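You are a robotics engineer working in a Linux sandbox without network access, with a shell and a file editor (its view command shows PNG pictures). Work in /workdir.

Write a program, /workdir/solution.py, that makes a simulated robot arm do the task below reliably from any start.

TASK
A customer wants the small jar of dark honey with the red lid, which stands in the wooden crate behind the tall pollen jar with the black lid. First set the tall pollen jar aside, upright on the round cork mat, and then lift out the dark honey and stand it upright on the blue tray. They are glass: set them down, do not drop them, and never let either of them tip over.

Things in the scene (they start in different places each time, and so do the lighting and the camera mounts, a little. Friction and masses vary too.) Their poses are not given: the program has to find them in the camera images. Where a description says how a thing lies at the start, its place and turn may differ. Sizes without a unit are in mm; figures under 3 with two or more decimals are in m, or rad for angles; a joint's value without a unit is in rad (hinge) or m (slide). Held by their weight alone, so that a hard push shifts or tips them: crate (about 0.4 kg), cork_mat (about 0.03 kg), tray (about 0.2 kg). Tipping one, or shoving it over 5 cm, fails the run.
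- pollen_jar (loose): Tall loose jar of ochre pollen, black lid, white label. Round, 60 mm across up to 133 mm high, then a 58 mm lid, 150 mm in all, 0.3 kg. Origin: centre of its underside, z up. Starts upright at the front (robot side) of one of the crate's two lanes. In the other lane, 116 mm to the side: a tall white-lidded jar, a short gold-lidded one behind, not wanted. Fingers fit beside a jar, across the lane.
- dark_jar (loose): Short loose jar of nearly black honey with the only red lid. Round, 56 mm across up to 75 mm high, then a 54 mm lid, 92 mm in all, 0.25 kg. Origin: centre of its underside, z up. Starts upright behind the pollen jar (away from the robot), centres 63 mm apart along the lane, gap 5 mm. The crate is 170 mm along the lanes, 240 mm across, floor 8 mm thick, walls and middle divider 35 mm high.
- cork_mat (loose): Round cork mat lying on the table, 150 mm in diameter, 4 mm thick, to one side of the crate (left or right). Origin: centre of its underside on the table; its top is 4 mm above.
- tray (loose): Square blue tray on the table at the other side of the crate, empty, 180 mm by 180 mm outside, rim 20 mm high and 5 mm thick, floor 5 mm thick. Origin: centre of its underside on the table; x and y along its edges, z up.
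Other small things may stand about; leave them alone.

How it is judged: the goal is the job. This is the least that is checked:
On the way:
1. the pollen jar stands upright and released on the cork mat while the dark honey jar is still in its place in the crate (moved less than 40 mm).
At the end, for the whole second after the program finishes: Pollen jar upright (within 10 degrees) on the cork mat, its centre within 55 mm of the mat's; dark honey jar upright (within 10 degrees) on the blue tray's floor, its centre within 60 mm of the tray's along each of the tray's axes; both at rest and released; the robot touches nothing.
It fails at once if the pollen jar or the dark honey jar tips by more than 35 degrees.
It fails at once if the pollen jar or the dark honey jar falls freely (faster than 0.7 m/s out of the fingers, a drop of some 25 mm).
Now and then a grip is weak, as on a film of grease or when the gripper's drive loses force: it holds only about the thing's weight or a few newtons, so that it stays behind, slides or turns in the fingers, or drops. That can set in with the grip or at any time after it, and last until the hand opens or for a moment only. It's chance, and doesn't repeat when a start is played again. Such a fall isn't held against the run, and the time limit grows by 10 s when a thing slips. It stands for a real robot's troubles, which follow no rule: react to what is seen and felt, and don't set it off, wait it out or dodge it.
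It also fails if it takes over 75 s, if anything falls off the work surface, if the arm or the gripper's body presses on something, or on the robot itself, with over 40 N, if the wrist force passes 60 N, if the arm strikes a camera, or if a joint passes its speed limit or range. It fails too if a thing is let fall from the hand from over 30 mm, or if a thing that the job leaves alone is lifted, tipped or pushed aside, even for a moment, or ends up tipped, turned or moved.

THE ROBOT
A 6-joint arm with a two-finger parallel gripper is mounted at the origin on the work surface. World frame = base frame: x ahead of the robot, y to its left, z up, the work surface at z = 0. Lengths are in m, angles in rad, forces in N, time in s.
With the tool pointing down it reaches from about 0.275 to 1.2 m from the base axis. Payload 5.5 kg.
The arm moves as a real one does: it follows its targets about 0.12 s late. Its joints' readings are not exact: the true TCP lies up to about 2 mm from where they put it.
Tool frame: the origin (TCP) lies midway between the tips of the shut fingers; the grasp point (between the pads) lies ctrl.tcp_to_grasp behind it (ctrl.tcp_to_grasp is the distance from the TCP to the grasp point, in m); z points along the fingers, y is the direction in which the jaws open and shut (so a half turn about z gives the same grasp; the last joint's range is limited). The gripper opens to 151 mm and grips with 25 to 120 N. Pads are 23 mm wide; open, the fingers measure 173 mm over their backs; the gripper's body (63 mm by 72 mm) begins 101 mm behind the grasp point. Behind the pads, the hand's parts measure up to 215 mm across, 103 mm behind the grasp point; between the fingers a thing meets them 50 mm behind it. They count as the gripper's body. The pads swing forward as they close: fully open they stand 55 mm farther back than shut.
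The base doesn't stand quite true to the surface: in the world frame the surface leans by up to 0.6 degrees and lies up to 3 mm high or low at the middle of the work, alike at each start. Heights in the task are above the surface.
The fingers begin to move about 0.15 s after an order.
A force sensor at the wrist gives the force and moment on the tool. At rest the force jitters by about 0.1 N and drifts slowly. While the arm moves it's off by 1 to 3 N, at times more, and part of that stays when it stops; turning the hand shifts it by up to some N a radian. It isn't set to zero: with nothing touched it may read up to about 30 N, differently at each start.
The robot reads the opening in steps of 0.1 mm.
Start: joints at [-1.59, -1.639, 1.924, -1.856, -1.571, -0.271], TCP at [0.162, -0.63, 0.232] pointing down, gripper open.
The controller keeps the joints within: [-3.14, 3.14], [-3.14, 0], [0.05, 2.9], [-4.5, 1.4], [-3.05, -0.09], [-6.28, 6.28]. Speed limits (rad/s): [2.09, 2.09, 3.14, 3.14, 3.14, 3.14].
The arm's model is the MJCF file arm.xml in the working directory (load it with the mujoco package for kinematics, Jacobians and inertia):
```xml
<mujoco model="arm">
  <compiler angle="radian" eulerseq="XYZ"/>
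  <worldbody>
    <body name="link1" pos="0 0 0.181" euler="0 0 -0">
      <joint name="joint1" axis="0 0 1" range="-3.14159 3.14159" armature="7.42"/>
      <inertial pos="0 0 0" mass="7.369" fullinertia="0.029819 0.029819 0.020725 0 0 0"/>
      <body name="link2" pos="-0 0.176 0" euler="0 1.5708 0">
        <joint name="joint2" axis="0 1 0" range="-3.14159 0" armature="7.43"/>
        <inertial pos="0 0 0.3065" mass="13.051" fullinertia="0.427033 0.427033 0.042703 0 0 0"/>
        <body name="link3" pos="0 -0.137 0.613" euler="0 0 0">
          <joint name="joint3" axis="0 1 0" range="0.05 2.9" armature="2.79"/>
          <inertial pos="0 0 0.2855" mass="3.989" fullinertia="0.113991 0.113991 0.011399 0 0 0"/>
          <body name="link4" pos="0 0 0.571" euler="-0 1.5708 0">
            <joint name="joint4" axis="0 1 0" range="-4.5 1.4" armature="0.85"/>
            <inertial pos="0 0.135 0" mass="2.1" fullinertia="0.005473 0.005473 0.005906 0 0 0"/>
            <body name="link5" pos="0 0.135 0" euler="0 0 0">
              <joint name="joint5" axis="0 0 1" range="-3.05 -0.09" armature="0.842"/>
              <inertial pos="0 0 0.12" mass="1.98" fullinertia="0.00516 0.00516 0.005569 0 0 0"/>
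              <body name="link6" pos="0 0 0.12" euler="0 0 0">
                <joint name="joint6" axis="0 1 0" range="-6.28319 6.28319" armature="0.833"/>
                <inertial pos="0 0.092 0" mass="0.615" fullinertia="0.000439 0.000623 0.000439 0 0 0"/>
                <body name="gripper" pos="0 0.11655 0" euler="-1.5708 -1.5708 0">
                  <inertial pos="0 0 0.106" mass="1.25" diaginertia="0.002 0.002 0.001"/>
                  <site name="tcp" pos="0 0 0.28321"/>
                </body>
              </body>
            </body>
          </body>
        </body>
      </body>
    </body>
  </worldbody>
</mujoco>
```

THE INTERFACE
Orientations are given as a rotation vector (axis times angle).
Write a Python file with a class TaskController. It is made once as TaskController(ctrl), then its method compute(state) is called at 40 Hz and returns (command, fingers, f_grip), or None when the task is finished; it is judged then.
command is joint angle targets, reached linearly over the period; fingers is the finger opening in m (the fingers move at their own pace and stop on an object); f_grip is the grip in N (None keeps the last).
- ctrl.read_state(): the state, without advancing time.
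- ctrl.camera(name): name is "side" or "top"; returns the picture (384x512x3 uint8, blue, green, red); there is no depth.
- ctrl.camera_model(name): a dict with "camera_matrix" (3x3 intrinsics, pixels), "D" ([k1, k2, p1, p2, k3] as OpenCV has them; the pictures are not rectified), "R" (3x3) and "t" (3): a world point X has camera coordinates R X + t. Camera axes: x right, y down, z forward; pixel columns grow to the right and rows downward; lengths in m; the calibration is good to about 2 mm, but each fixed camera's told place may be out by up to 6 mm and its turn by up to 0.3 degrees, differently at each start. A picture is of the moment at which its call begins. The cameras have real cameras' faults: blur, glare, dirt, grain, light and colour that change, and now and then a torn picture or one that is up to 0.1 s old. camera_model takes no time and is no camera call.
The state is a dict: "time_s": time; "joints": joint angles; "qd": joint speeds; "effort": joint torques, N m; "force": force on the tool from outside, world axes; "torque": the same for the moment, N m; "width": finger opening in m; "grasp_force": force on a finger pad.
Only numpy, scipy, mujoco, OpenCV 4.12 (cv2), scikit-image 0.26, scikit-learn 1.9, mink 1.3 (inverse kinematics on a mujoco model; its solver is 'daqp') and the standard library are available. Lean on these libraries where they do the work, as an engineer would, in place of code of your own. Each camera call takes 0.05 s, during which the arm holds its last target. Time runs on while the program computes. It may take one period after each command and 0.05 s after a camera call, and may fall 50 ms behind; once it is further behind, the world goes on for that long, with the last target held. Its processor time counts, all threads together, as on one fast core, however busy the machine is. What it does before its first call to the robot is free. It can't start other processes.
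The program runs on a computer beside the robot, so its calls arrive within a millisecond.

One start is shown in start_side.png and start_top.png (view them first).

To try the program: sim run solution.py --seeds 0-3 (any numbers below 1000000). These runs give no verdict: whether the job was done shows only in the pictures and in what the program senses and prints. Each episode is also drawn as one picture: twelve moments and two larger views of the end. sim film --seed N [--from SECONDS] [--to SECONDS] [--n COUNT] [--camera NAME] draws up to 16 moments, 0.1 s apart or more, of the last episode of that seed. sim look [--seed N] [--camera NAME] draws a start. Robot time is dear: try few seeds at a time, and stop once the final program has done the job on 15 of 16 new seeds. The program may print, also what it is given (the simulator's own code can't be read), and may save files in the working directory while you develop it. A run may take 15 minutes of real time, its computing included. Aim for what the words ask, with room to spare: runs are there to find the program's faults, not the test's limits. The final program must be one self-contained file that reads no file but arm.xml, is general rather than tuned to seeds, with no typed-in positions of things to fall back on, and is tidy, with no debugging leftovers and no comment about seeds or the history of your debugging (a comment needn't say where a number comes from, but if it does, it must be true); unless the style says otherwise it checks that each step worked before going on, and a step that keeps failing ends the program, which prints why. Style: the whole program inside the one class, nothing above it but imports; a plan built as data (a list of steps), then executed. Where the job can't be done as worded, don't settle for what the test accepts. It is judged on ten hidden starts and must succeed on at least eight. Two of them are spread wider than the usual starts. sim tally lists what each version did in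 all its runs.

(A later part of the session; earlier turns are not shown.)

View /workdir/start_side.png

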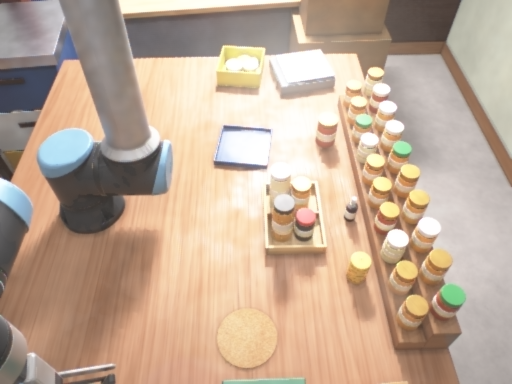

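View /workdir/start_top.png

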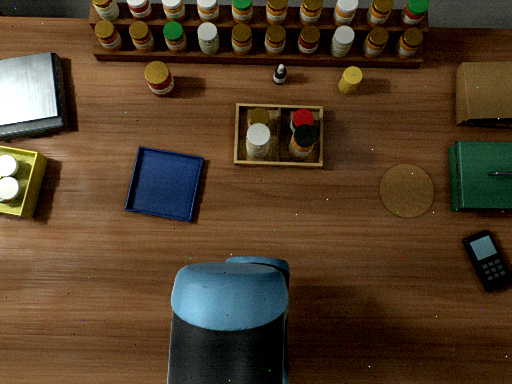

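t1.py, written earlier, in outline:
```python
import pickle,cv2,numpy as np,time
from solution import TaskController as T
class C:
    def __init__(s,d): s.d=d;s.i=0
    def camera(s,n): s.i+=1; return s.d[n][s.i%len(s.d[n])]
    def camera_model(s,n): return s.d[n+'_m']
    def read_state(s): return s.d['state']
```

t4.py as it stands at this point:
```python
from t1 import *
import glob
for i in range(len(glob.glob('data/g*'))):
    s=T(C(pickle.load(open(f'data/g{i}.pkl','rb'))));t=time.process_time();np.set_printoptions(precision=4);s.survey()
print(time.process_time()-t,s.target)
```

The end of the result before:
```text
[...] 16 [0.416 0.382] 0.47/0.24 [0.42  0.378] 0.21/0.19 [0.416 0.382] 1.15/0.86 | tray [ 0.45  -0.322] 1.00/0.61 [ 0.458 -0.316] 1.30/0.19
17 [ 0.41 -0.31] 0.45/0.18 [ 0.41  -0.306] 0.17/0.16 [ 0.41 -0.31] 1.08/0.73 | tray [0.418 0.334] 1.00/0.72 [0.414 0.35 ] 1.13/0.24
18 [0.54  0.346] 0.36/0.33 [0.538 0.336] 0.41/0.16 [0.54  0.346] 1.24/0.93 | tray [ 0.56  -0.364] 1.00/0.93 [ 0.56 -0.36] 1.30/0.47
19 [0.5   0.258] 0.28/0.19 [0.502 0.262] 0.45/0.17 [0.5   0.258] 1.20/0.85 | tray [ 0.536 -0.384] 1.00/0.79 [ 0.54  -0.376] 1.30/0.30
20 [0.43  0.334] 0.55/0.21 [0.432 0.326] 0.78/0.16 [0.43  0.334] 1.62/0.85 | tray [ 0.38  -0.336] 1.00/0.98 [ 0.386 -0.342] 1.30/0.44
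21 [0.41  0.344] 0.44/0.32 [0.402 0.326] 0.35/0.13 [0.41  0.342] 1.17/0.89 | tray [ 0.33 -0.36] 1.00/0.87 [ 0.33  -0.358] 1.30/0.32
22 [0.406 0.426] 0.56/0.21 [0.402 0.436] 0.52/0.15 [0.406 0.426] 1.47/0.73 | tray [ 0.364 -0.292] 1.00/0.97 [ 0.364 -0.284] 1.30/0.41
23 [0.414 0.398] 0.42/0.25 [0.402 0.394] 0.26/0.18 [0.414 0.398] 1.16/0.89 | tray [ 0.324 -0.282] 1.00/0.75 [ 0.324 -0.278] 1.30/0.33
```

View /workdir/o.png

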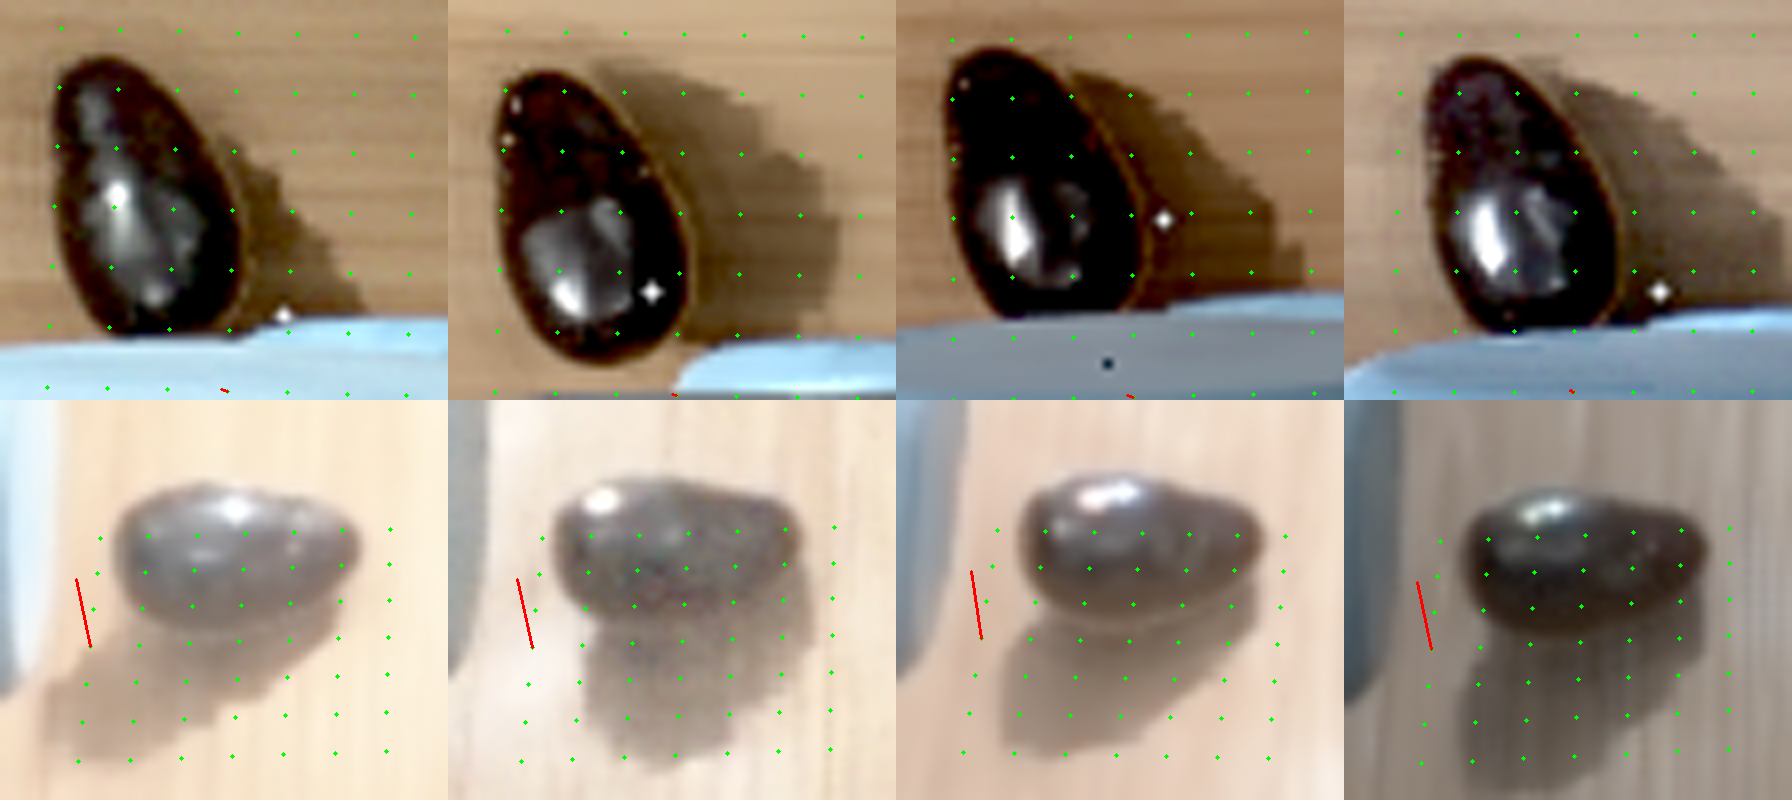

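```bash
cd /workdir; cp solution.py v1.py; cat > solution.py <<'E'
from collections import Counter, namedtuple
from types import SimpleNamespace

import cv2
import mink
import mujoco
import numpy as np
from scipy import ndimage
from skimage.graph import route_through_array


class TaskController:
    """Stands the pollen jar on the cork mat, then the dark honey on the blue tray.

    Jars are gripped from above, across the lane, and carried just above the crate's walls.
    If a grip gives way, the jar is put down on the nearest flat spot, found again and gripped anew.
    A hand pose is (x, y, z, yaw) of the TCP with the fingers pointing down. Units are m, rad, N, s.
    """

    # The things in the scene.
    CRATE_HALF = np.array([0.085, 0.120])   # along and across the lanes
    CRATE_FLOOR, CRATE_WALL = 0.008, 0.035
    LANE_HALF = np.array([0.077, 0.054])    # free floor of one lane
    LANE_PITCH, JAR_PITCH = 0.116, 0.063
    MAT_RADIUS, MAT_TOP = 0.075, 0.004
    TRAY_HALF, TRAY_FLOOR, TRAY_RIM, TRAY_RIM_WIDTH = 0.090, 0.005, 0.020, 0.005

    # Handling.
    PERIOD = 0.025
    GRIP_FORCE = 40.0
    GRIP_DEPTH = 0.057      # TCP below the top of the lid
    JAW_CLEARANCE = 0.018   # open pad to jar
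    CARRY_HEIGHT = 0.049    # underside of a carried jar
    TRAVEL_HEIGHT = 0.24    # TCP of the empty hand
    JAR_BERTH = 0.095       # room the loaded hand wants around another jar's centre
    SLIP_WIDTH = 0.00025    # the opening shrinks as a jar slides towards the tips of the pads
    TOUCH_FORCE, BLOCK_FORCE, BUMP_MOMENT = 2.0, 8.0, 0.7
    GOAL_TOLERANCE = 0.035
    MAX_RETRIES = 3

    # Pictures are resampled onto this grid over the work surface.
    MAP_ORIGIN, MAP_SHAPE, MAP_STEP = np.array([0.2, -0.66]), (380, 660), 0.002

    Step = namedtuple("Step", "action jar on_failure")

    class StepFailed(Exception):
        pass

    def __init__(self, ctrl):
        self.ctrl = ctrl
        self.arm = mujoco.MjModel.from_xml_path("arm.xml")
        self.ik = mink.Configuration(self.arm)
        self.tcp_task = mink.FrameTask("tcp", "site", position_cost=1.0, orientation_cost=1.0)
        self.grid = self.MAP_ORIGIN + self.MAP_STEP * np.indices(self.MAP_SHAPE).transpose(1, 2, 0)
        self.pollen = SimpleNamespace(name="pollen jar", radius=0.030, lid=0.029, height=0.150, weight=2.9)
        self.honey = SimpleNamespace(name="dark honey", radius=0.028, lid=0.027, height=0.092, weight=2.5)
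        self.jars = [self.pollen, self.honey]
        self.cameras = {name: dict(ctrl.camera_model(name)) for name in ("top", "side")}
        self.views = {}
        self.state = ctrl.read_state()
        self.command = np.array(self.state["joints"])
        self.target = self.hand_pose()
        self.opening = self.state["width"]
        self.program = self.execute(self.make_plan())

    def compute(self, state):
        self.state = state
        if not next(self.program, False):
            return None
        self.command = self.solve_joints(self.target, self.command)
        return self.command, self.opening, self.GRIP_FORCE

    # ------------------------------------------------------------------ plan

    def make_plan(self):
        """Each step names the step, for the same jar, with which to go on if it fails."""
        plan = [self.Step(self.survey, self.pollen, on_failure=self.survey)]
        for jar in self.jars:
            plan += [
                self.Step(self.grip, jar, on_failure=self.release),
                self.Step(self.lift, jar, on_failure=self.set_down),
                self.Step(self.carry, jar, on_failure=self.set_down),
                self.Step(self.set_down, jar, on_failure=self.set_down),
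                self.Step(self.release, jar, on_failure=self.release),
                self.Step(self.look, jar, on_failure=self.look),
                self.Step(self.confirm, jar, on_failure=self.grip),
            ]
        return plan

    def execute(self, plan):
        """Runs the plan, yielding once per control period, as every step does."""
        retries = Counter()
        index = 0
        while index < len(plan):
            step = plan[index]
            try:
                yield from step.action(step.jar)
                index += 1
            except self.StepFailed as reason:
                print(f"{self.state['time_s']:.1f} s, {step.action.__name__} ({step.jar.name}): {reason}")
                resume = next(i for i, other in enumerate(plan)
                              if other.action == step.on_failure and other.jar is step.jar)
                if resume <= index:
                    retries[index] += 1
                    if retries[index] > self.MAX_RETRIES:
                        print(f"Giving up after {retries[index]} tries: {reason}")
                        return
                index = resume
        print("Done: the pollen jar stands on the mat and the dark honey on the tray.")

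    def require(self, condition, complaint):
        if not condition:
            raise self.StepFailed(complaint)

    # ------------------------------------------------------------------ steps

    def survey(self, _jar):
        """Finds the jars, the crate, the tray, the mat and whatever else stands about."""
        yield from self.wait(0.1)
        self.photograph("top", "side")
        self.honey.place = self.find_lid(self.honey, self.CRATE_FLOOR, True)
        beside_honey = np.abs(self.distance_from(self.honey.place) - self.JAR_PITCH) < 0.012
        self.pollen.place = self.find_lid(self.pollen, self.CRATE_FLOOR, beside_honey)
        self.pollen.floor = self.honey.floor = self.CRATE_FLOOR
        self.reconcile_cameras()
        self.find_crate()
        self.find_tray()
        self.find_mat()
        self.find_clutter()
        self.pollen.goal, self.honey.goal = self.mat, self.tray.centre
        hand_turn = self.target[3] - self.bearing(self.target)
        self.grip_yaw = self.crate.yaw + np.pi * round((hand_turn - self.crate.yaw) / np.pi)

    def grip(self, jar):
        self.route = self.plan_route(jar)
        self.opening = 2 * (jar.radius + self.JAW_CLEARANCE)
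        above = np.array([*jar.place, self.TRAVEL_HEIGHT, self.grip_yaw])
        yield from self.move(self.arc_to(above), 0.45)
        yield from self.move([self.at_height(jar.floor + jar.height + 0.015)], 0.25, ease=0.2)
        yield from self.tare()
        blocked = yield from self.move([self.holding_pose(jar, jar.floor)], 0.08, ease=0.15,
                                       stop=lambda: self.upward_force() > self.BLOCK_FORCE)
        self.require(not blocked, "the fingers met something on the way down")
        yield from self.tare()
        for self.opening in np.arange(2 * jar.radius + 0.020, 2 * jar.radius - 0.010, -0.001):
            yield True
        yield from self.wait(0.3)
        self.grip_width = self.state["width"]
        self.require(abs(self.grip_width - 2 * jar.radius) < 0.004, "the fingers did not close on the jar")
        self.require(not self.slipping(), "the grip is weak")

    def lift(self, jar):
        slipped = yield from self.move([self.holding_pose(jar, self.CARRY_HEIGHT)], 0.05,
                                       ease=0.2, stop=self.slipping)
        self.require(not slipped, "the grip gave way")
        yield from self.wait(0.1)
        self.require(self.upward_force() < -0.4 * jar.weight, "the jar's weight is not felt")

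    def carry(self, jar):
        moment = np.array(self.state["torque"])

        def bumped():
            return np.linalg.norm(self.state["torque"] - moment) > self.BUMP_MOMENT

        stopped = yield from self.move(self.level_path(self.route), 0.10,
                                       stop=lambda: self.slipping() or bumped())
        self.require(not stopped, "the grip gave way" if self.slipping() else "the jar brushed something")

    def set_down(self, jar):
        """Lowers the jar until it stands: at its goal or, after a slip, on the nearest flat spot."""
        if not self.between_fingers(jar):
            return
        if not self.is_flat(jar, self.target[:2]):
            yield from self.leave_edge(jar)
        floor = self.floor_height(self.target[:2])
        near_floor = self.holding_pose(jar, floor + 0.006)
        if not self.slipping() and near_floor[2] < self.target[2]:
            yield from self.move([near_floor], 0.06, ease=0.2, stop=lambda: self.slipping() or self.touching())
        speed = 0.025 if self.slipping() else 0.012
        landed = yield from self.move([self.holding_pose(jar, floor - 0.007)], speed, ease=0.1,
                                      stop=lambda: self.touching() or not self.between_fingers(jar))
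        self.require(landed or self.upward_force() > -0.4 * jar.weight, "nothing bears the jar's weight")

    def release(self, jar):
        jar.place = self.target[:2].copy()
        self.opening = 2 * (jar.radius + self.JAW_CLEARANCE)
        yield from self.wait(0.5)
        self.require(self.state["width"] > self.opening - 0.004, "the fingers did not open")
        yield from self.move([self.at_height(self.TRAVEL_HEIGHT)], 0.2)

    def look(self, jar):
        """Swings the arm out of the picture and finds this jar, and the one still to come, standing."""
        jars = self.jars if jar is self.pollen else [jar]
        yield from self.move(self.arc_to(self.pose_out_of_view(jars)), 0.45)
        yield from self.wait(0.15)
        self.photograph("top")
        for each in jars:
            nearby = self.distance_from(each.place) < 0.08
            each.place = self.find_lid(each, self.floor_height(each.place), nearby)
            each.floor = self.floor_height(each.place)

    def confirm(self, jar):
        miss = np.linalg.norm(jar.place - jar.goal)
        self.require(miss < self.GOAL_TOLERANCE, f"it stands {1000 * miss:.0f} mm from its goal")
        yield True

    def leave_edge(self, jar):
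        """Takes a slipping jar from over a wall or rim to the nearest flat spot of its route."""
        here = np.linalg.norm(self.route - self.hand_pose()[:2], axis=1).argmin()
        flat = self.is_flat(jar, self.route)
        flat[[0, -1]] = True
        spot = min(np.flatnonzero(flat), key=lambda index: abs(index - here))
        way = self.route[here:spot + 1] if spot >= here else self.route[spot:here + 1][::-1]
        over_wall = self.holding_pose(jar, self.CRATE_WALL + 0.005)
        if over_wall[2] < self.target[2]:
            touched = yield from self.move([over_wall], 0.025, ease=0.1, stop=self.touching)
            if touched:
                yield from self.move([self.at_height(self.target[2] + 0.002)], 0.025, ease=0.1)
        yield from self.move(self.level_path(way), 0.05, ease=0.15, stop=lambda: not self.between_fingers(jar))

    # ------------------------------------------------------------------ touch

    def tare(self):
        yield from self.wait(0.1)
        readings = []
        for _ in range(5):
            yield True
            readings.append(self.state["force"][2])
        self.force_zero = np.mean(readings)

    def upward_force(self):
        return self.state["force"][2] - self.force_zero

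    def touching(self):
        return self.upward_force() > self.TOUCH_FORCE

    def slipping(self):
        return (abs(self.state["width"] - self.grip_width) > self.SLIP_WIDTH
                or self.state["grasp_force"] < 0.8 * self.GRIP_FORCE)

    def between_fingers(self, jar):
        return self.state["width"] > 2 * jar.lid - 0.005

    # ------------------------------------------------------------------ motion

    def hand_pose(self):
        self.ik.update(self.state["joints"])
        tcp = self.ik.get_transform_frame_to_world("tcp", "site")
        turn = tcp.rotation().as_matrix()
        return np.append(tcp.translation(), np.arctan2(turn[1, 0], turn[0, 0]))

    def solve_joints(self, pose, guess, iterations=2):
        turn = mink.SO3.from_z_radians(pose[3]) @ mink.SO3.from_x_radians(np.pi)
        self.tcp_task.set_target(mink.SE3.from_rotation_and_translation(turn, pose[:3]))
        self.ik.update(guess)
        for _ in range(iterations):
            self.ik.integrate_inplace(mink.solve_ik(self.ik, [self.tcp_task], 1.0, "daqp", damping=1e-6), 1.0)
        return self.ik.q.copy()

    def wait(self, seconds):
        for _ in range(round(seconds / self.PERIOD)):
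            yield True

    def move(self, poses, speed, ease=0.3, stop=lambda: False):
        """Moves smoothly through the poses. Halts where the hand is, and returns True, once stop() holds."""
        poses = np.vstack([self.target, poses])
        lengths = np.linalg.norm(np.diff(poses, axis=0) * [1, 1, 1, 0.25], axis=1)
        arrivals = np.append(0, np.cumsum(lengths)) / speed
        times = np.arange(-ease, arrivals[-1] + ease + self.PERIOD, self.PERIOD)
        path = np.column_stack([np.interp(times, arrivals, axis) for axis in poses.T])
        window = 2 * round(ease / self.PERIOD / 2) + 1
        for _ in range(2):
            path = ndimage.uniform_filter1d(path, window, axis=0, mode="nearest")
        for pose in path:
            if stop():
                self.target = np.append(self.hand_pose()[:3], self.target[3])
                return True
            self.target = pose
            yield True
        return False

    def at_height(self, z):
        return np.array([*self.target[:2], z, self.target[3]])

    def holding_pose(self, jar, underside):
        return self.at_height(underside + jar.height - self.GRIP_DEPTH)

    def level_path(self, points):
        return [[*point, *self.target[2:]] for point in points]

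    @staticmethod
    def bearing(point):
        return np.arctan2(point[1], point[0])

    def arc_to(self, pose):
        """Poses that lead around the robot's base rather than across it."""
        start, end = ([np.hypot(*p[:2]), self.bearing(p), p[2], p[3]] for p in (self.target, pose))
        reach, bearing, z, yaw = np.linspace(start, end, 20).T
        return np.column_stack([reach * np.cos(bearing), reach * np.sin(bearing), z, yaw])

    def pose_out_of_view(self, jars):
        """The smallest swing about the base that leaves the top camera a clear sight of the jars."""
        camera = self.cameras["top"]
        eye = -camera["R"].T @ camera["t"]
        sight = np.vstack([np.linspace(eye, [*jar.place, jar.height], 40) for jar in jars])
        reach = np.clip(np.hypot(*self.target[:2]), 0.4, 0.55)
        options = []
        for swing in sorted(np.arange(-1.4, 1.41, 0.1), key=abs):
            bearing = self.bearing(self.target) + swing
            pose = np.array([reach * np.cos(bearing), reach * np.sin(bearing),
                             self.TRAVEL_HEIGHT, self.target[3] + swing])
            self.solve_joints(pose, self.command + [swing, 0, 0, 0, 0, 0], iterations=4)
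            links = np.vstack([self.ik.data.xpos[1:], pose[:3]])
            skeleton = np.linspace(links[:-1], links[1:], 12).reshape(-1, 3)
            room = np.linalg.norm(skeleton[:, None] - sight, axis=2).min()
            if room > 0.14:
                return pose
            options.append((room, pose))
        return max(options, key=lambda option: option[0])[1]

    # ------------------------------------------------------------------ layout of the table

    @staticmethod
    def axes(yaw):
        return np.array([[np.cos(yaw), np.sin(yaw)], [-np.sin(yaw), np.cos(yaw)]])

    def local(self, box, points):
        return (points - box.centre) @ self.axes(box.yaw).T

    @staticmethod
    def outside(points, half):
        """Signed distance from a rectangle centred on the origin, negative within it."""
        excess = np.abs(points) - half
        return np.linalg.norm(np.maximum(excess, 0), axis=-1) + np.minimum(excess.max(axis=-1), 0)

    def outside_crate(self, points):
        return self.outside(self.local(self.crate, points), self.CRATE_HALF)

    def outside_tray(self, points):
        return self.outside(self.local(self.tray, points), self.TRAY_HALF)

    def distance_from(self, point):
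        return np.linalg.norm(self.grid - point, axis=2)

    def floor_height(self, point):
        if self.outside_crate(point) < 0:
            return self.CRATE_FLOOR
        if self.outside_tray(point) < 0:
            return self.TRAY_FLOOR
        return self.MAT_TOP if np.linalg.norm(point - self.mat) < self.MAT_RADIUS else 0.0

    def is_flat(self, jar, points):
        """Where the jar can be lowered without meeting the crate's walls or the tray's rim."""
        in_lane = self.outside(self.local(self.crate, points) - self.lane, self.LANE_HALF) < -jar.radius - 0.005
        in_tray = self.outside_tray(points) < -self.TRAY_RIM_WIDTH - jar.radius - 0.010
        on_table = np.minimum(self.outside_crate(points), self.outside_tray(points)) > jar.radius + 0.012
        return in_lane | in_tray | on_table

    def plan_route(self, jar):
        """A level way to the goal: clear of other jars and clutter, and only briefly over walls and rims."""
        cost = np.where(self.is_flat(jar, self.grid), 1.0, 3.0)
        for place in self.unwanted + [other.place for other in self.jars if other is not jar]:
            cost += 40 * (np.maximum(self.JAR_BERTH - self.distance_from(place), 0) / 0.035) ** 2
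        cost += 20 * (np.maximum(jar.radius + 0.030 - self.clutter_distance, 0) / 0.030) ** 2
        ends = [tuple(np.round((point - self.MAP_ORIGIN) / self.MAP_STEP).astype(int))
                for point in (jar.place, jar.goal)]
        cells, _ = route_through_array(cost, *ends)
        return np.vstack([jar.place, self.MAP_ORIGIN + self.MAP_STEP * np.array(cells[1:])])

    # ------------------------------------------------------------------ finding things

    def find_lid(self, jar, floor, allowed):
        """Centre of the jar's lid, seen from above as a full disc of its colour at its standing height."""
        view = self.plan_view("top", floor + jar.height)
        light, red, yellow = cv2.split(self.disc_mean(view, 0.022))
        if jar is self.honey:
            colour = np.maximum(red - np.maximum(yellow, 0), 0)
        else:
            brighter = light - self.disc_mean(view[..., 0], 0.15)
            colour = np.exp(-np.hypot(red, yellow)) / (1 + np.exp(3 * brighter))
        near, _ = self.peak(self.ring_score(view, jar.lid - 0.001, 0.05) * colour * allowed)
        place, support = self.fit(lambda centres: self.lid_support("top", jar, centres, floor), near, 0.006)
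        self.require(support > 0.3, f"the {jar.name} is not seen standing upright")
        return place

    def reconcile_cameras(self):
        """Both cameras' mounts are a little off: moves the top one part of the way to the side one's view."""
        def support(shifts):
            return sum(self.lid_support("side", jar, jar.place + shifts, jar.floor) for jar in self.jars)

        disagreement, seen = self.fit(support, np.zeros(2), 0.024)
        if seen < 0.3:
            return
        shift = disagreement * [0.5, 0.3]   # the side camera looks along y and judges it less well
        top = self.cameras["top"]
        top["t"] = top["t"] - top["R"][:, :2] @ shift
        for jar in self.jars:
            jar.place = jar.place + shift

    def find_crate(self):
        yaw = self.bearing(self.honey.place - self.pollen.place)
        middle = (self.honey.place + self.pollen.place) / 2
        yaws = yaw + np.radians(np.arange(-5, 6))
        fits = [self.fit_box(self.CRATE_HALF, self.CRATE_WALL, middle + side * self.axes(yaw)[1], 0.012, yaws)
                for side in (-self.LANE_PITCH / 2, self.LANE_PITCH / 2)]
        self.crate = max(fits, key=lambda box: box.support)
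        self.require(self.crate.support > 0.45, "the crate is not seen around the jars")
        self.lane = np.array([0, np.sign(self.local(self.crate, middle)[1]) * self.LANE_PITCH / 2])
        self.unwanted = [jar.place - 2 * self.lane @ self.axes(self.crate.yaw) for jar in self.jars]

    def find_tray(self):
        blue = {}
        for camera in self.cameras:
            _, red, yellow = cv2.split(self.plan_view(camera, self.TRAY_FLOOR))
            blue[camera] = self.disc_mean(np.clip(0.2 - 2 * np.maximum(yellow, red + yellow), 0, 1), 0.085)
        beside_crate = np.abs(self.local(self.crate, self.grid)[..., 1]) > self.CRATE_HALF[1] + 0.07
        near, _ = self.peak(blue["top"] * (blue["side"] + 0.3) * beside_crate)
        self.tray = self.fit_box(self.TRAY_HALF, self.TRAY_RIM, near, 0.030, np.radians(np.arange(-45, 45, 3)))
        self.require(self.tray.support > 0.55, "the blue tray is not seen")

    def find_mat(self):
        top, side = (self.ring_score(self.plan_view(camera, self.MAT_TOP), self.MAT_RADIUS, 0.02)
                     for camera in ("top", "side"))
        tray_side = np.sign(self.local(self.crate, self.tray.centre)[1])
        opposite = -tray_side * self.local(self.crate, self.grid)[..., 1] > self.CRATE_HALF[1] + 0.06
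        self.mat, score = self.peak((top + ndimage.maximum_filter(side, 13)) * opposite)
        self.require(score > 0.8, "the cork mat is not seen")

    def find_clutter(self):
        """Maps the distance to anything much darker than the table, or of another colour."""
        view = self.plan_view("top", 0.02)
        coarse = ndimage.median_filter(view[::10, ::10], size=(11, 21, 1))
        light, red, yellow = cv2.split(view - cv2.resize(coarse, self.MAP_SHAPE[::-1]))
        odd = (light < -1.0) | (np.hypot(red, yellow) > 0.7)
        odd &= np.minimum(self.outside_crate(self.grid), self.outside_tray(self.grid)) > 0.02
        odd &= self.distance_from(self.mat) > self.MAT_RADIUS + 0.01
        odd = ndimage.binary_opening(odd, iterations=3)
        self.clutter_distance = self.MAP_STEP * ndimage.distance_transform_edt(~odd)

    # ------------------------------------------------------------------ pictures

    def photograph(self, *cameras):
        """Keeps the median of five pictures as log brightness, red over green and green over blue."""
        for camera in cameras:
            image = np.median([self.ctrl.camera(camera) for _ in range(5)], axis=0).astype(np.float32)
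            smooth = cv2.medianBlur(image, 3)
            image = np.where(np.abs(image - smooth).max(axis=2, keepdims=True) > 70, smooth, image)
            blue, green, red = cv2.split(np.log(image + 0.08 * image.mean() + 2))
            self.views[camera] = np.dstack([(blue + green + red) / 3, 2 * (red - green), 2 * (green - blue)])

    def sample(self, camera, points, z):
        """What the camera shows at a 2D array of points on the level z."""
        model = self.cameras[camera]
        rays = points @ model["R"][:, :2].T + z * model["R"][:, 2] + model["t"]
        pixels = (rays / rays[..., 2:]) @ model["camera_matrix"][:2].T
        return cv2.remap(self.views[camera], pixels.astype(np.float32), None,
                         cv2.INTER_LINEAR, borderMode=cv2.BORDER_REPLICATE)

    def plan_view(self, camera, z):
        return self.sample(camera, self.grid, z)

    def peak(self, score):
        cell = np.unravel_index(score.argmax(), score.shape)
        return self.grid[cell], score[cell]

    def disc_mean(self, image, radius):
        size = 2 * round(radius / self.MAP_STEP) + 1
        kernel = cv2.getStructuringElement(cv2.MORPH_ELLIPSE, (size, size)).astype(np.float32)
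        return cv2.filter2D(image, -1, kernel / kernel.sum())

    def ring_score(self, view, radius, contrast):
        """For each grid point, how well edges follow a circle around it (0 to 1)."""
        view = cv2.GaussianBlur(view, (0, 0), 1.0)
        gx, gy = cv2.Sobel(view, -1, 0, 1) / 8, cv2.Sobel(view, -1, 1, 0) / 8
        xx, yy, xy = (gx * gx).sum(axis=2), (gy * gy).sum(axis=2), (gx * gy).sum(axis=2)
        total = xx + yy + contrast ** 2
        reach = int(radius / self.MAP_STEP) + 3
        x, y = np.mgrid[-reach:reach + 1, -reach:reach + 1].astype(np.float32)
        ring = np.exp(-(np.hypot(x, y) - radius / self.MAP_STEP) ** 2)
        ring /= ring.sum()
        angle = 2 * np.arctan2(y, x)
        score = (cv2.filter2D((xx - yy) / total, -1, ring * np.cos(angle))
                 + cv2.filter2D(2 * xy / total, -1, ring * np.sin(angle)))
        return np.maximum(score, 0)

    def lid_support(self, camera, jar, centres, floor):
        """For each centre, how sharply the colour of the lid's flat face ends at its edge."""
        angles = np.linspace(0, 2 * np.pi, 48, endpoint=False)
        rays = np.column_stack([np.cos(angles), np.sin(angles)])
        face, z = jar.lid - 0.002, floor + jar.height
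        colour = self.sample(camera, centres + 0.5 * face * rays[::4], z).mean(axis=1, keepdims=True)
        inner, outer = (np.linalg.norm(self.sample(camera, centres + radius * rays, z) - colour, axis=2)
                        for radius in (face - 0.002, face + 0.002))
        return ((outer - inner) / (outer + inner + 0.2)).mean(axis=1)

    def fit_box(self, half, z, near, reach, yaws):
        """The rectangle of the given half size whose outline best follows edges in the top picture."""
        along = np.linspace(-0.9, 0.9, 20)[:, None]
        sides = np.array([[1, 0], [0, 1], [-1, 0], [0, -1]])
        outline = np.vstack([(side + along * side[::-1]) * half for side in sides])
        gaps = 0.002 * np.repeat(sides, len(along), axis=0)

        def box_at(yaw):
            def support(centres):
                inner, outer = (self.sample("top", centres + points @ self.axes(yaw), z)
                                for points in (outline - gaps, outline + gaps))
                step = np.linalg.norm(outer - inner, axis=2)
                return (step / (step + 0.25)).mean(axis=1)

            centre, best = self.fit(support, near, reach)
            return SimpleNamespace(centre=centre, yaw=yaw, support=best)

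        return max(map(box_at, yaws), key=lambda box: box.support)

    @staticmethod
    def fit(score, near, reach):
        """Coarse then fine search for the best-scoring point within reach."""
        for span, step in ((reach, 0.002), (0.002, 0.0005)):
            ticks = np.arange(-span, span + step / 2, step)
            points = near + np.stack(np.meshgrid(ticks, ticks), axis=-1).reshape(-1, 2)
            scores = score(points[:, None])
            near = points[scores.argmax()]
        return near, scores.max()
E
cat > t7.py <<'E'
from t1 import *
import glob
np.set_printoptions(precision=3)
ims=[]
N=len(glob.glob('data/g*'))
for i in range(N):
    d=pickle.load(open(f'data/g{i}.pkl','rb'));s=T(C(d));t=time.process_time()
    try: list(s.survey(None))
    except s.StepFailed as e: print(i,'FAIL',e);continue
    t1=time.process_time()
    top,side=(s.ring_score(s.plan_view(c,.004),.075,.02) for c in ('top','side'))
    from scipy import ndimage
    opp=-np.sign(s.local(s.crate,s.tray.centre)[1])*s.local(s.crate,s.grid)[...,1]>.18
    ms=(top+ndimage.maximum_filter(side,13))*opp
    q,m2=s.peak(ms*(s.distance_from(s.mat)>.03))
    V=s.views['top'];s.views['top']=np.median(d['top'],0).astype(np.float32);im=s.plan_view('top',.02);s.views['top']=V
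    im=(255*np.clip(im/im.mean()/2.2,0,1)**.7).astype(np.uint8);im[s.clutter_distance==0]=(255,0,255)
    px=lambda P:((P-s.MAP_ORIGIN)/.002)[...,::-1].astype(np.int32)
    info=[]
    for j,c in ((s.pollen,(0,255,0)),(s.honey,(0,0,255))):
        t2=time.process_time();r=s.plan_route(j);t2=time.process_time()-t2;cv2.polylines(im,[px(r)],False,c,2)
        cl=s.clutter_distance[px(r)[:,1],px(r)[:,0]].min()-j.radius
        o=[np.linalg.norm(r-p,axis=1).min() for p in s.unwanted+[k.place for k in s.jars if k is not j]]
        info.append('len %.2f clut %.3f jars %s'%(np.linalg.norm(np.diff(r,axis=0),axis=1).sum(),cl,np.round(o,3)))
        cv2.circle(im,tuple(px(j.goal)),15,c,1);j.place=j.goal
    print(i,'%.2f %.2f'%(t1-t,t2),'cr %.2f tr %.2f mat %.2f/%.2f'%(s.crate.support,s.tray.support,ms.max(),m2),q,*info)
    ims.append(im[:320,60:600][::-1,::-1])
while len(ims)%4: ims.append(ims[0]*0)
cv2.imwrite('o.png',np.vstack([np.hstack(ims[i:i+4]) for i in range(0,len(ims),4)]))
E
python t7.py
```

View /workdir/o.png

```text
0 0.77 0.12 cr 0.73 tr 0.86 mat 1.43/0.75 [ 0.902 -0.098] len 0.35 clut 0.152 jars [0.114 0.133 0.066] len 0.55 clut 0.079 jars [0.095 0.115 0.308]
1 0.77 0.12 cr 0.74 tr 0.89 mat 1.67/0.76 [0.396 0.352] len 0.37 clut 0.092 jars [0.116 0.134 0.065] len 0.49 clut 0.053 jars [0.095 0.116 0.33 ]
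2 0.78 0.11 cr 0.84 tr 0.90 mat 1.22/0.81 [0.472 0.658] len 0.33 clut 0.106 jars [0.116 0.136 0.066] len 0.50 clut 0.028 jars [0.1   0.116 0.305]
3 0.76 0.10 cr 0.75 tr 0.89 mat 1.51/0.83 [0.906 0.194] len 0.47 clut 0.052 jars [0.108 0.135 0.065] len 0.39 clut 0.029 jars [0.124 0.116 0.417]
4 0.79 0.13 cr 0.79 tr 0.90 mat 1.25/0.74 [ 0.776 -0.262] len 0.31 clut 0.161 jars [0.116 0.134 0.065] len 0.62 clut 0.064 jars [0.124 0.096 0.304]
5 0.77 0.11 cr 0.71 tr 0.84 mat 1.78/0.63 [ 0.886 -0.386] len 0.57 clut 0.076 jars [0.095 0.131 0.066] len 0.36 clut 0.102 jars [0.136 0.116 0.456]
6 0.79 0.12 cr 0.75 tr 0.91 mat 1.32/0.73 [0.47  0.656] len 0.43 clut 0.060 jars [0.115 0.134 0.065] len 0.47 clut 0.072 jars [0.095 0.115 0.352]
7 0.82 0.10 cr 0.71 tr 0.88 mat 1.22/0.86 [0.904 0.39 ] len 0.43 clut 0.060 jars [0.108 0.135 0.065] len 0.37 clut 0.083 jars [0.131 0.116 0.411]
8 0.75 0.11 cr 0.87 tr 0.93 mat 1.46/0.82 [0.904 0.38 ] len 0.34 clut 0.099 jars [0.116 0.131 0.063] len 0.55 clut 0.030 jars [0.097 0.116 0.258]
9 0.80 0.13 cr 0.71 tr 0.85 mat 1.45/0.60 [ 0.922 -0.398] len 0.38 clut 0.159 jars [0.113 0.134 0.066] len 0.56 clut 0.059 jars [0.097 0.112 0.327]
10 0.79 0.12 cr 0.65 tr 0.87 mat 1.66/0.75 [ 0.908 -0.398] len 0.40 clut 0.067 jars [0.116 0.128 0.065] len 0.52 clut 0.042 jars [0.094 0.116 0.303]
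11 0.77 0.15 cr 0.64 tr 0.75 mat 1.02/0.76 [ 0.894 -0.094] len 0.34 clut 0.078 jars [0.115 0.132 0.066] len 0.55 clut 0.048 jars [0.095 0.114 0.298]
12 0.75 0.09 cr 0.72 tr 0.85 mat 1.31/0.77 [0.472 0.628] len 0.47 clut 0.084 jars [0.102 0.132 0.063] len 0.33 clut 0.052 jars [0.132 0.116 0.396]
13 0.77 0.12 cr 0.78 tr 0.89 mat 1.03/0.82 [0.474 0.63 ] len 0.27 clut 0.097 jars [0.116 0.135 0.065] len 0.54 clut 0.121 jars [0.128 0.096 0.289]
14 0.77 0.10 cr 0.78 tr 0.89 mat 1.35/0.73 [0.47 0.62] len 0.47 clut 0.110 jars [0.105 0.136 0.066] len 0.39 clut 0.060 jars [0.132 0.116 0.419]
15 0.76 0.10 cr 0.79 tr 0.88 mat 1.57/0.63 [ 0.868 -0.146] len 0.47 clut 0.130 jars [0.109 0.133 0.066] len 0.34 clut 0.098 jars [0.133 0.116 0.457]
16 0.77 0.11 cr 0.74 tr 0.86 mat 1.29/0.81 [0.898 0.192] len 0.40 clut 0.046 jars [0.115 0.131 0.066] len 0.54 clut 0.061 jars [0.095 0.115 0.332]
17 0.76 0.08 cr 0.73 tr 0.87 mat 1.21/0.63 [ 0.888 -0.376] len 0.58 clut 0.022 jars [0.097 0.133 0.064] len 0.28 clut 0.146 jars [0.118 0.114 0.434]
18 0.75 0.09 cr 0.80 tr 0.90 mat 1.32/0.77 [0.898 0.196] len 0.54 clut 0.052 jars [0.1   0.135 0.066] len 0.35 clut 0.026 jars [0.131 0.116 0.434]
19 0.76 0.12 cr 0.80 tr 0.87 mat 1.23/0.65 [0.92  0.194] len 0.38 clut 0.133 jars [0.116 0.132 0.065] len 0.51 clut 0.082 jars [0.095 0.113 0.301]
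20 0.77 0.11 cr 0.77 tr 0.88 mat 1.63/0.78 [0.446 0.308] len 0.49 clut 0.020 jars [0.089 0.133 0.064] len 0.38 clut 0.082 jars [0.128 0.115 0.388]
21 0.79 0.12 cr 0.79 tr 0.89 mat 1.33/0.76 [0.486 0.644] len 0.43 clut 0.044 jars [0.115 0.133 0.065] len 0.50 clut 0.047 jars [0.095 0.113 0.328]
22 0.74 0.11 cr 0.75 tr 0.86 mat 1.52/0.76 [0.476 0.658] len 0.37 clut 0.064 jars [0.116 0.133 0.064] len 0.61 clut 0.029 jars [0.127 0.098 0.34 ]
23 0.78 0.11 cr 0.79 tr 0.85 mat 1.37/0.83 [0.476 0.656] len 0.49 clut 0.028 jars [0.101 0.133 0.063] len 0.34 clut 0.029 jars [0.127 0.116 0.424]
```

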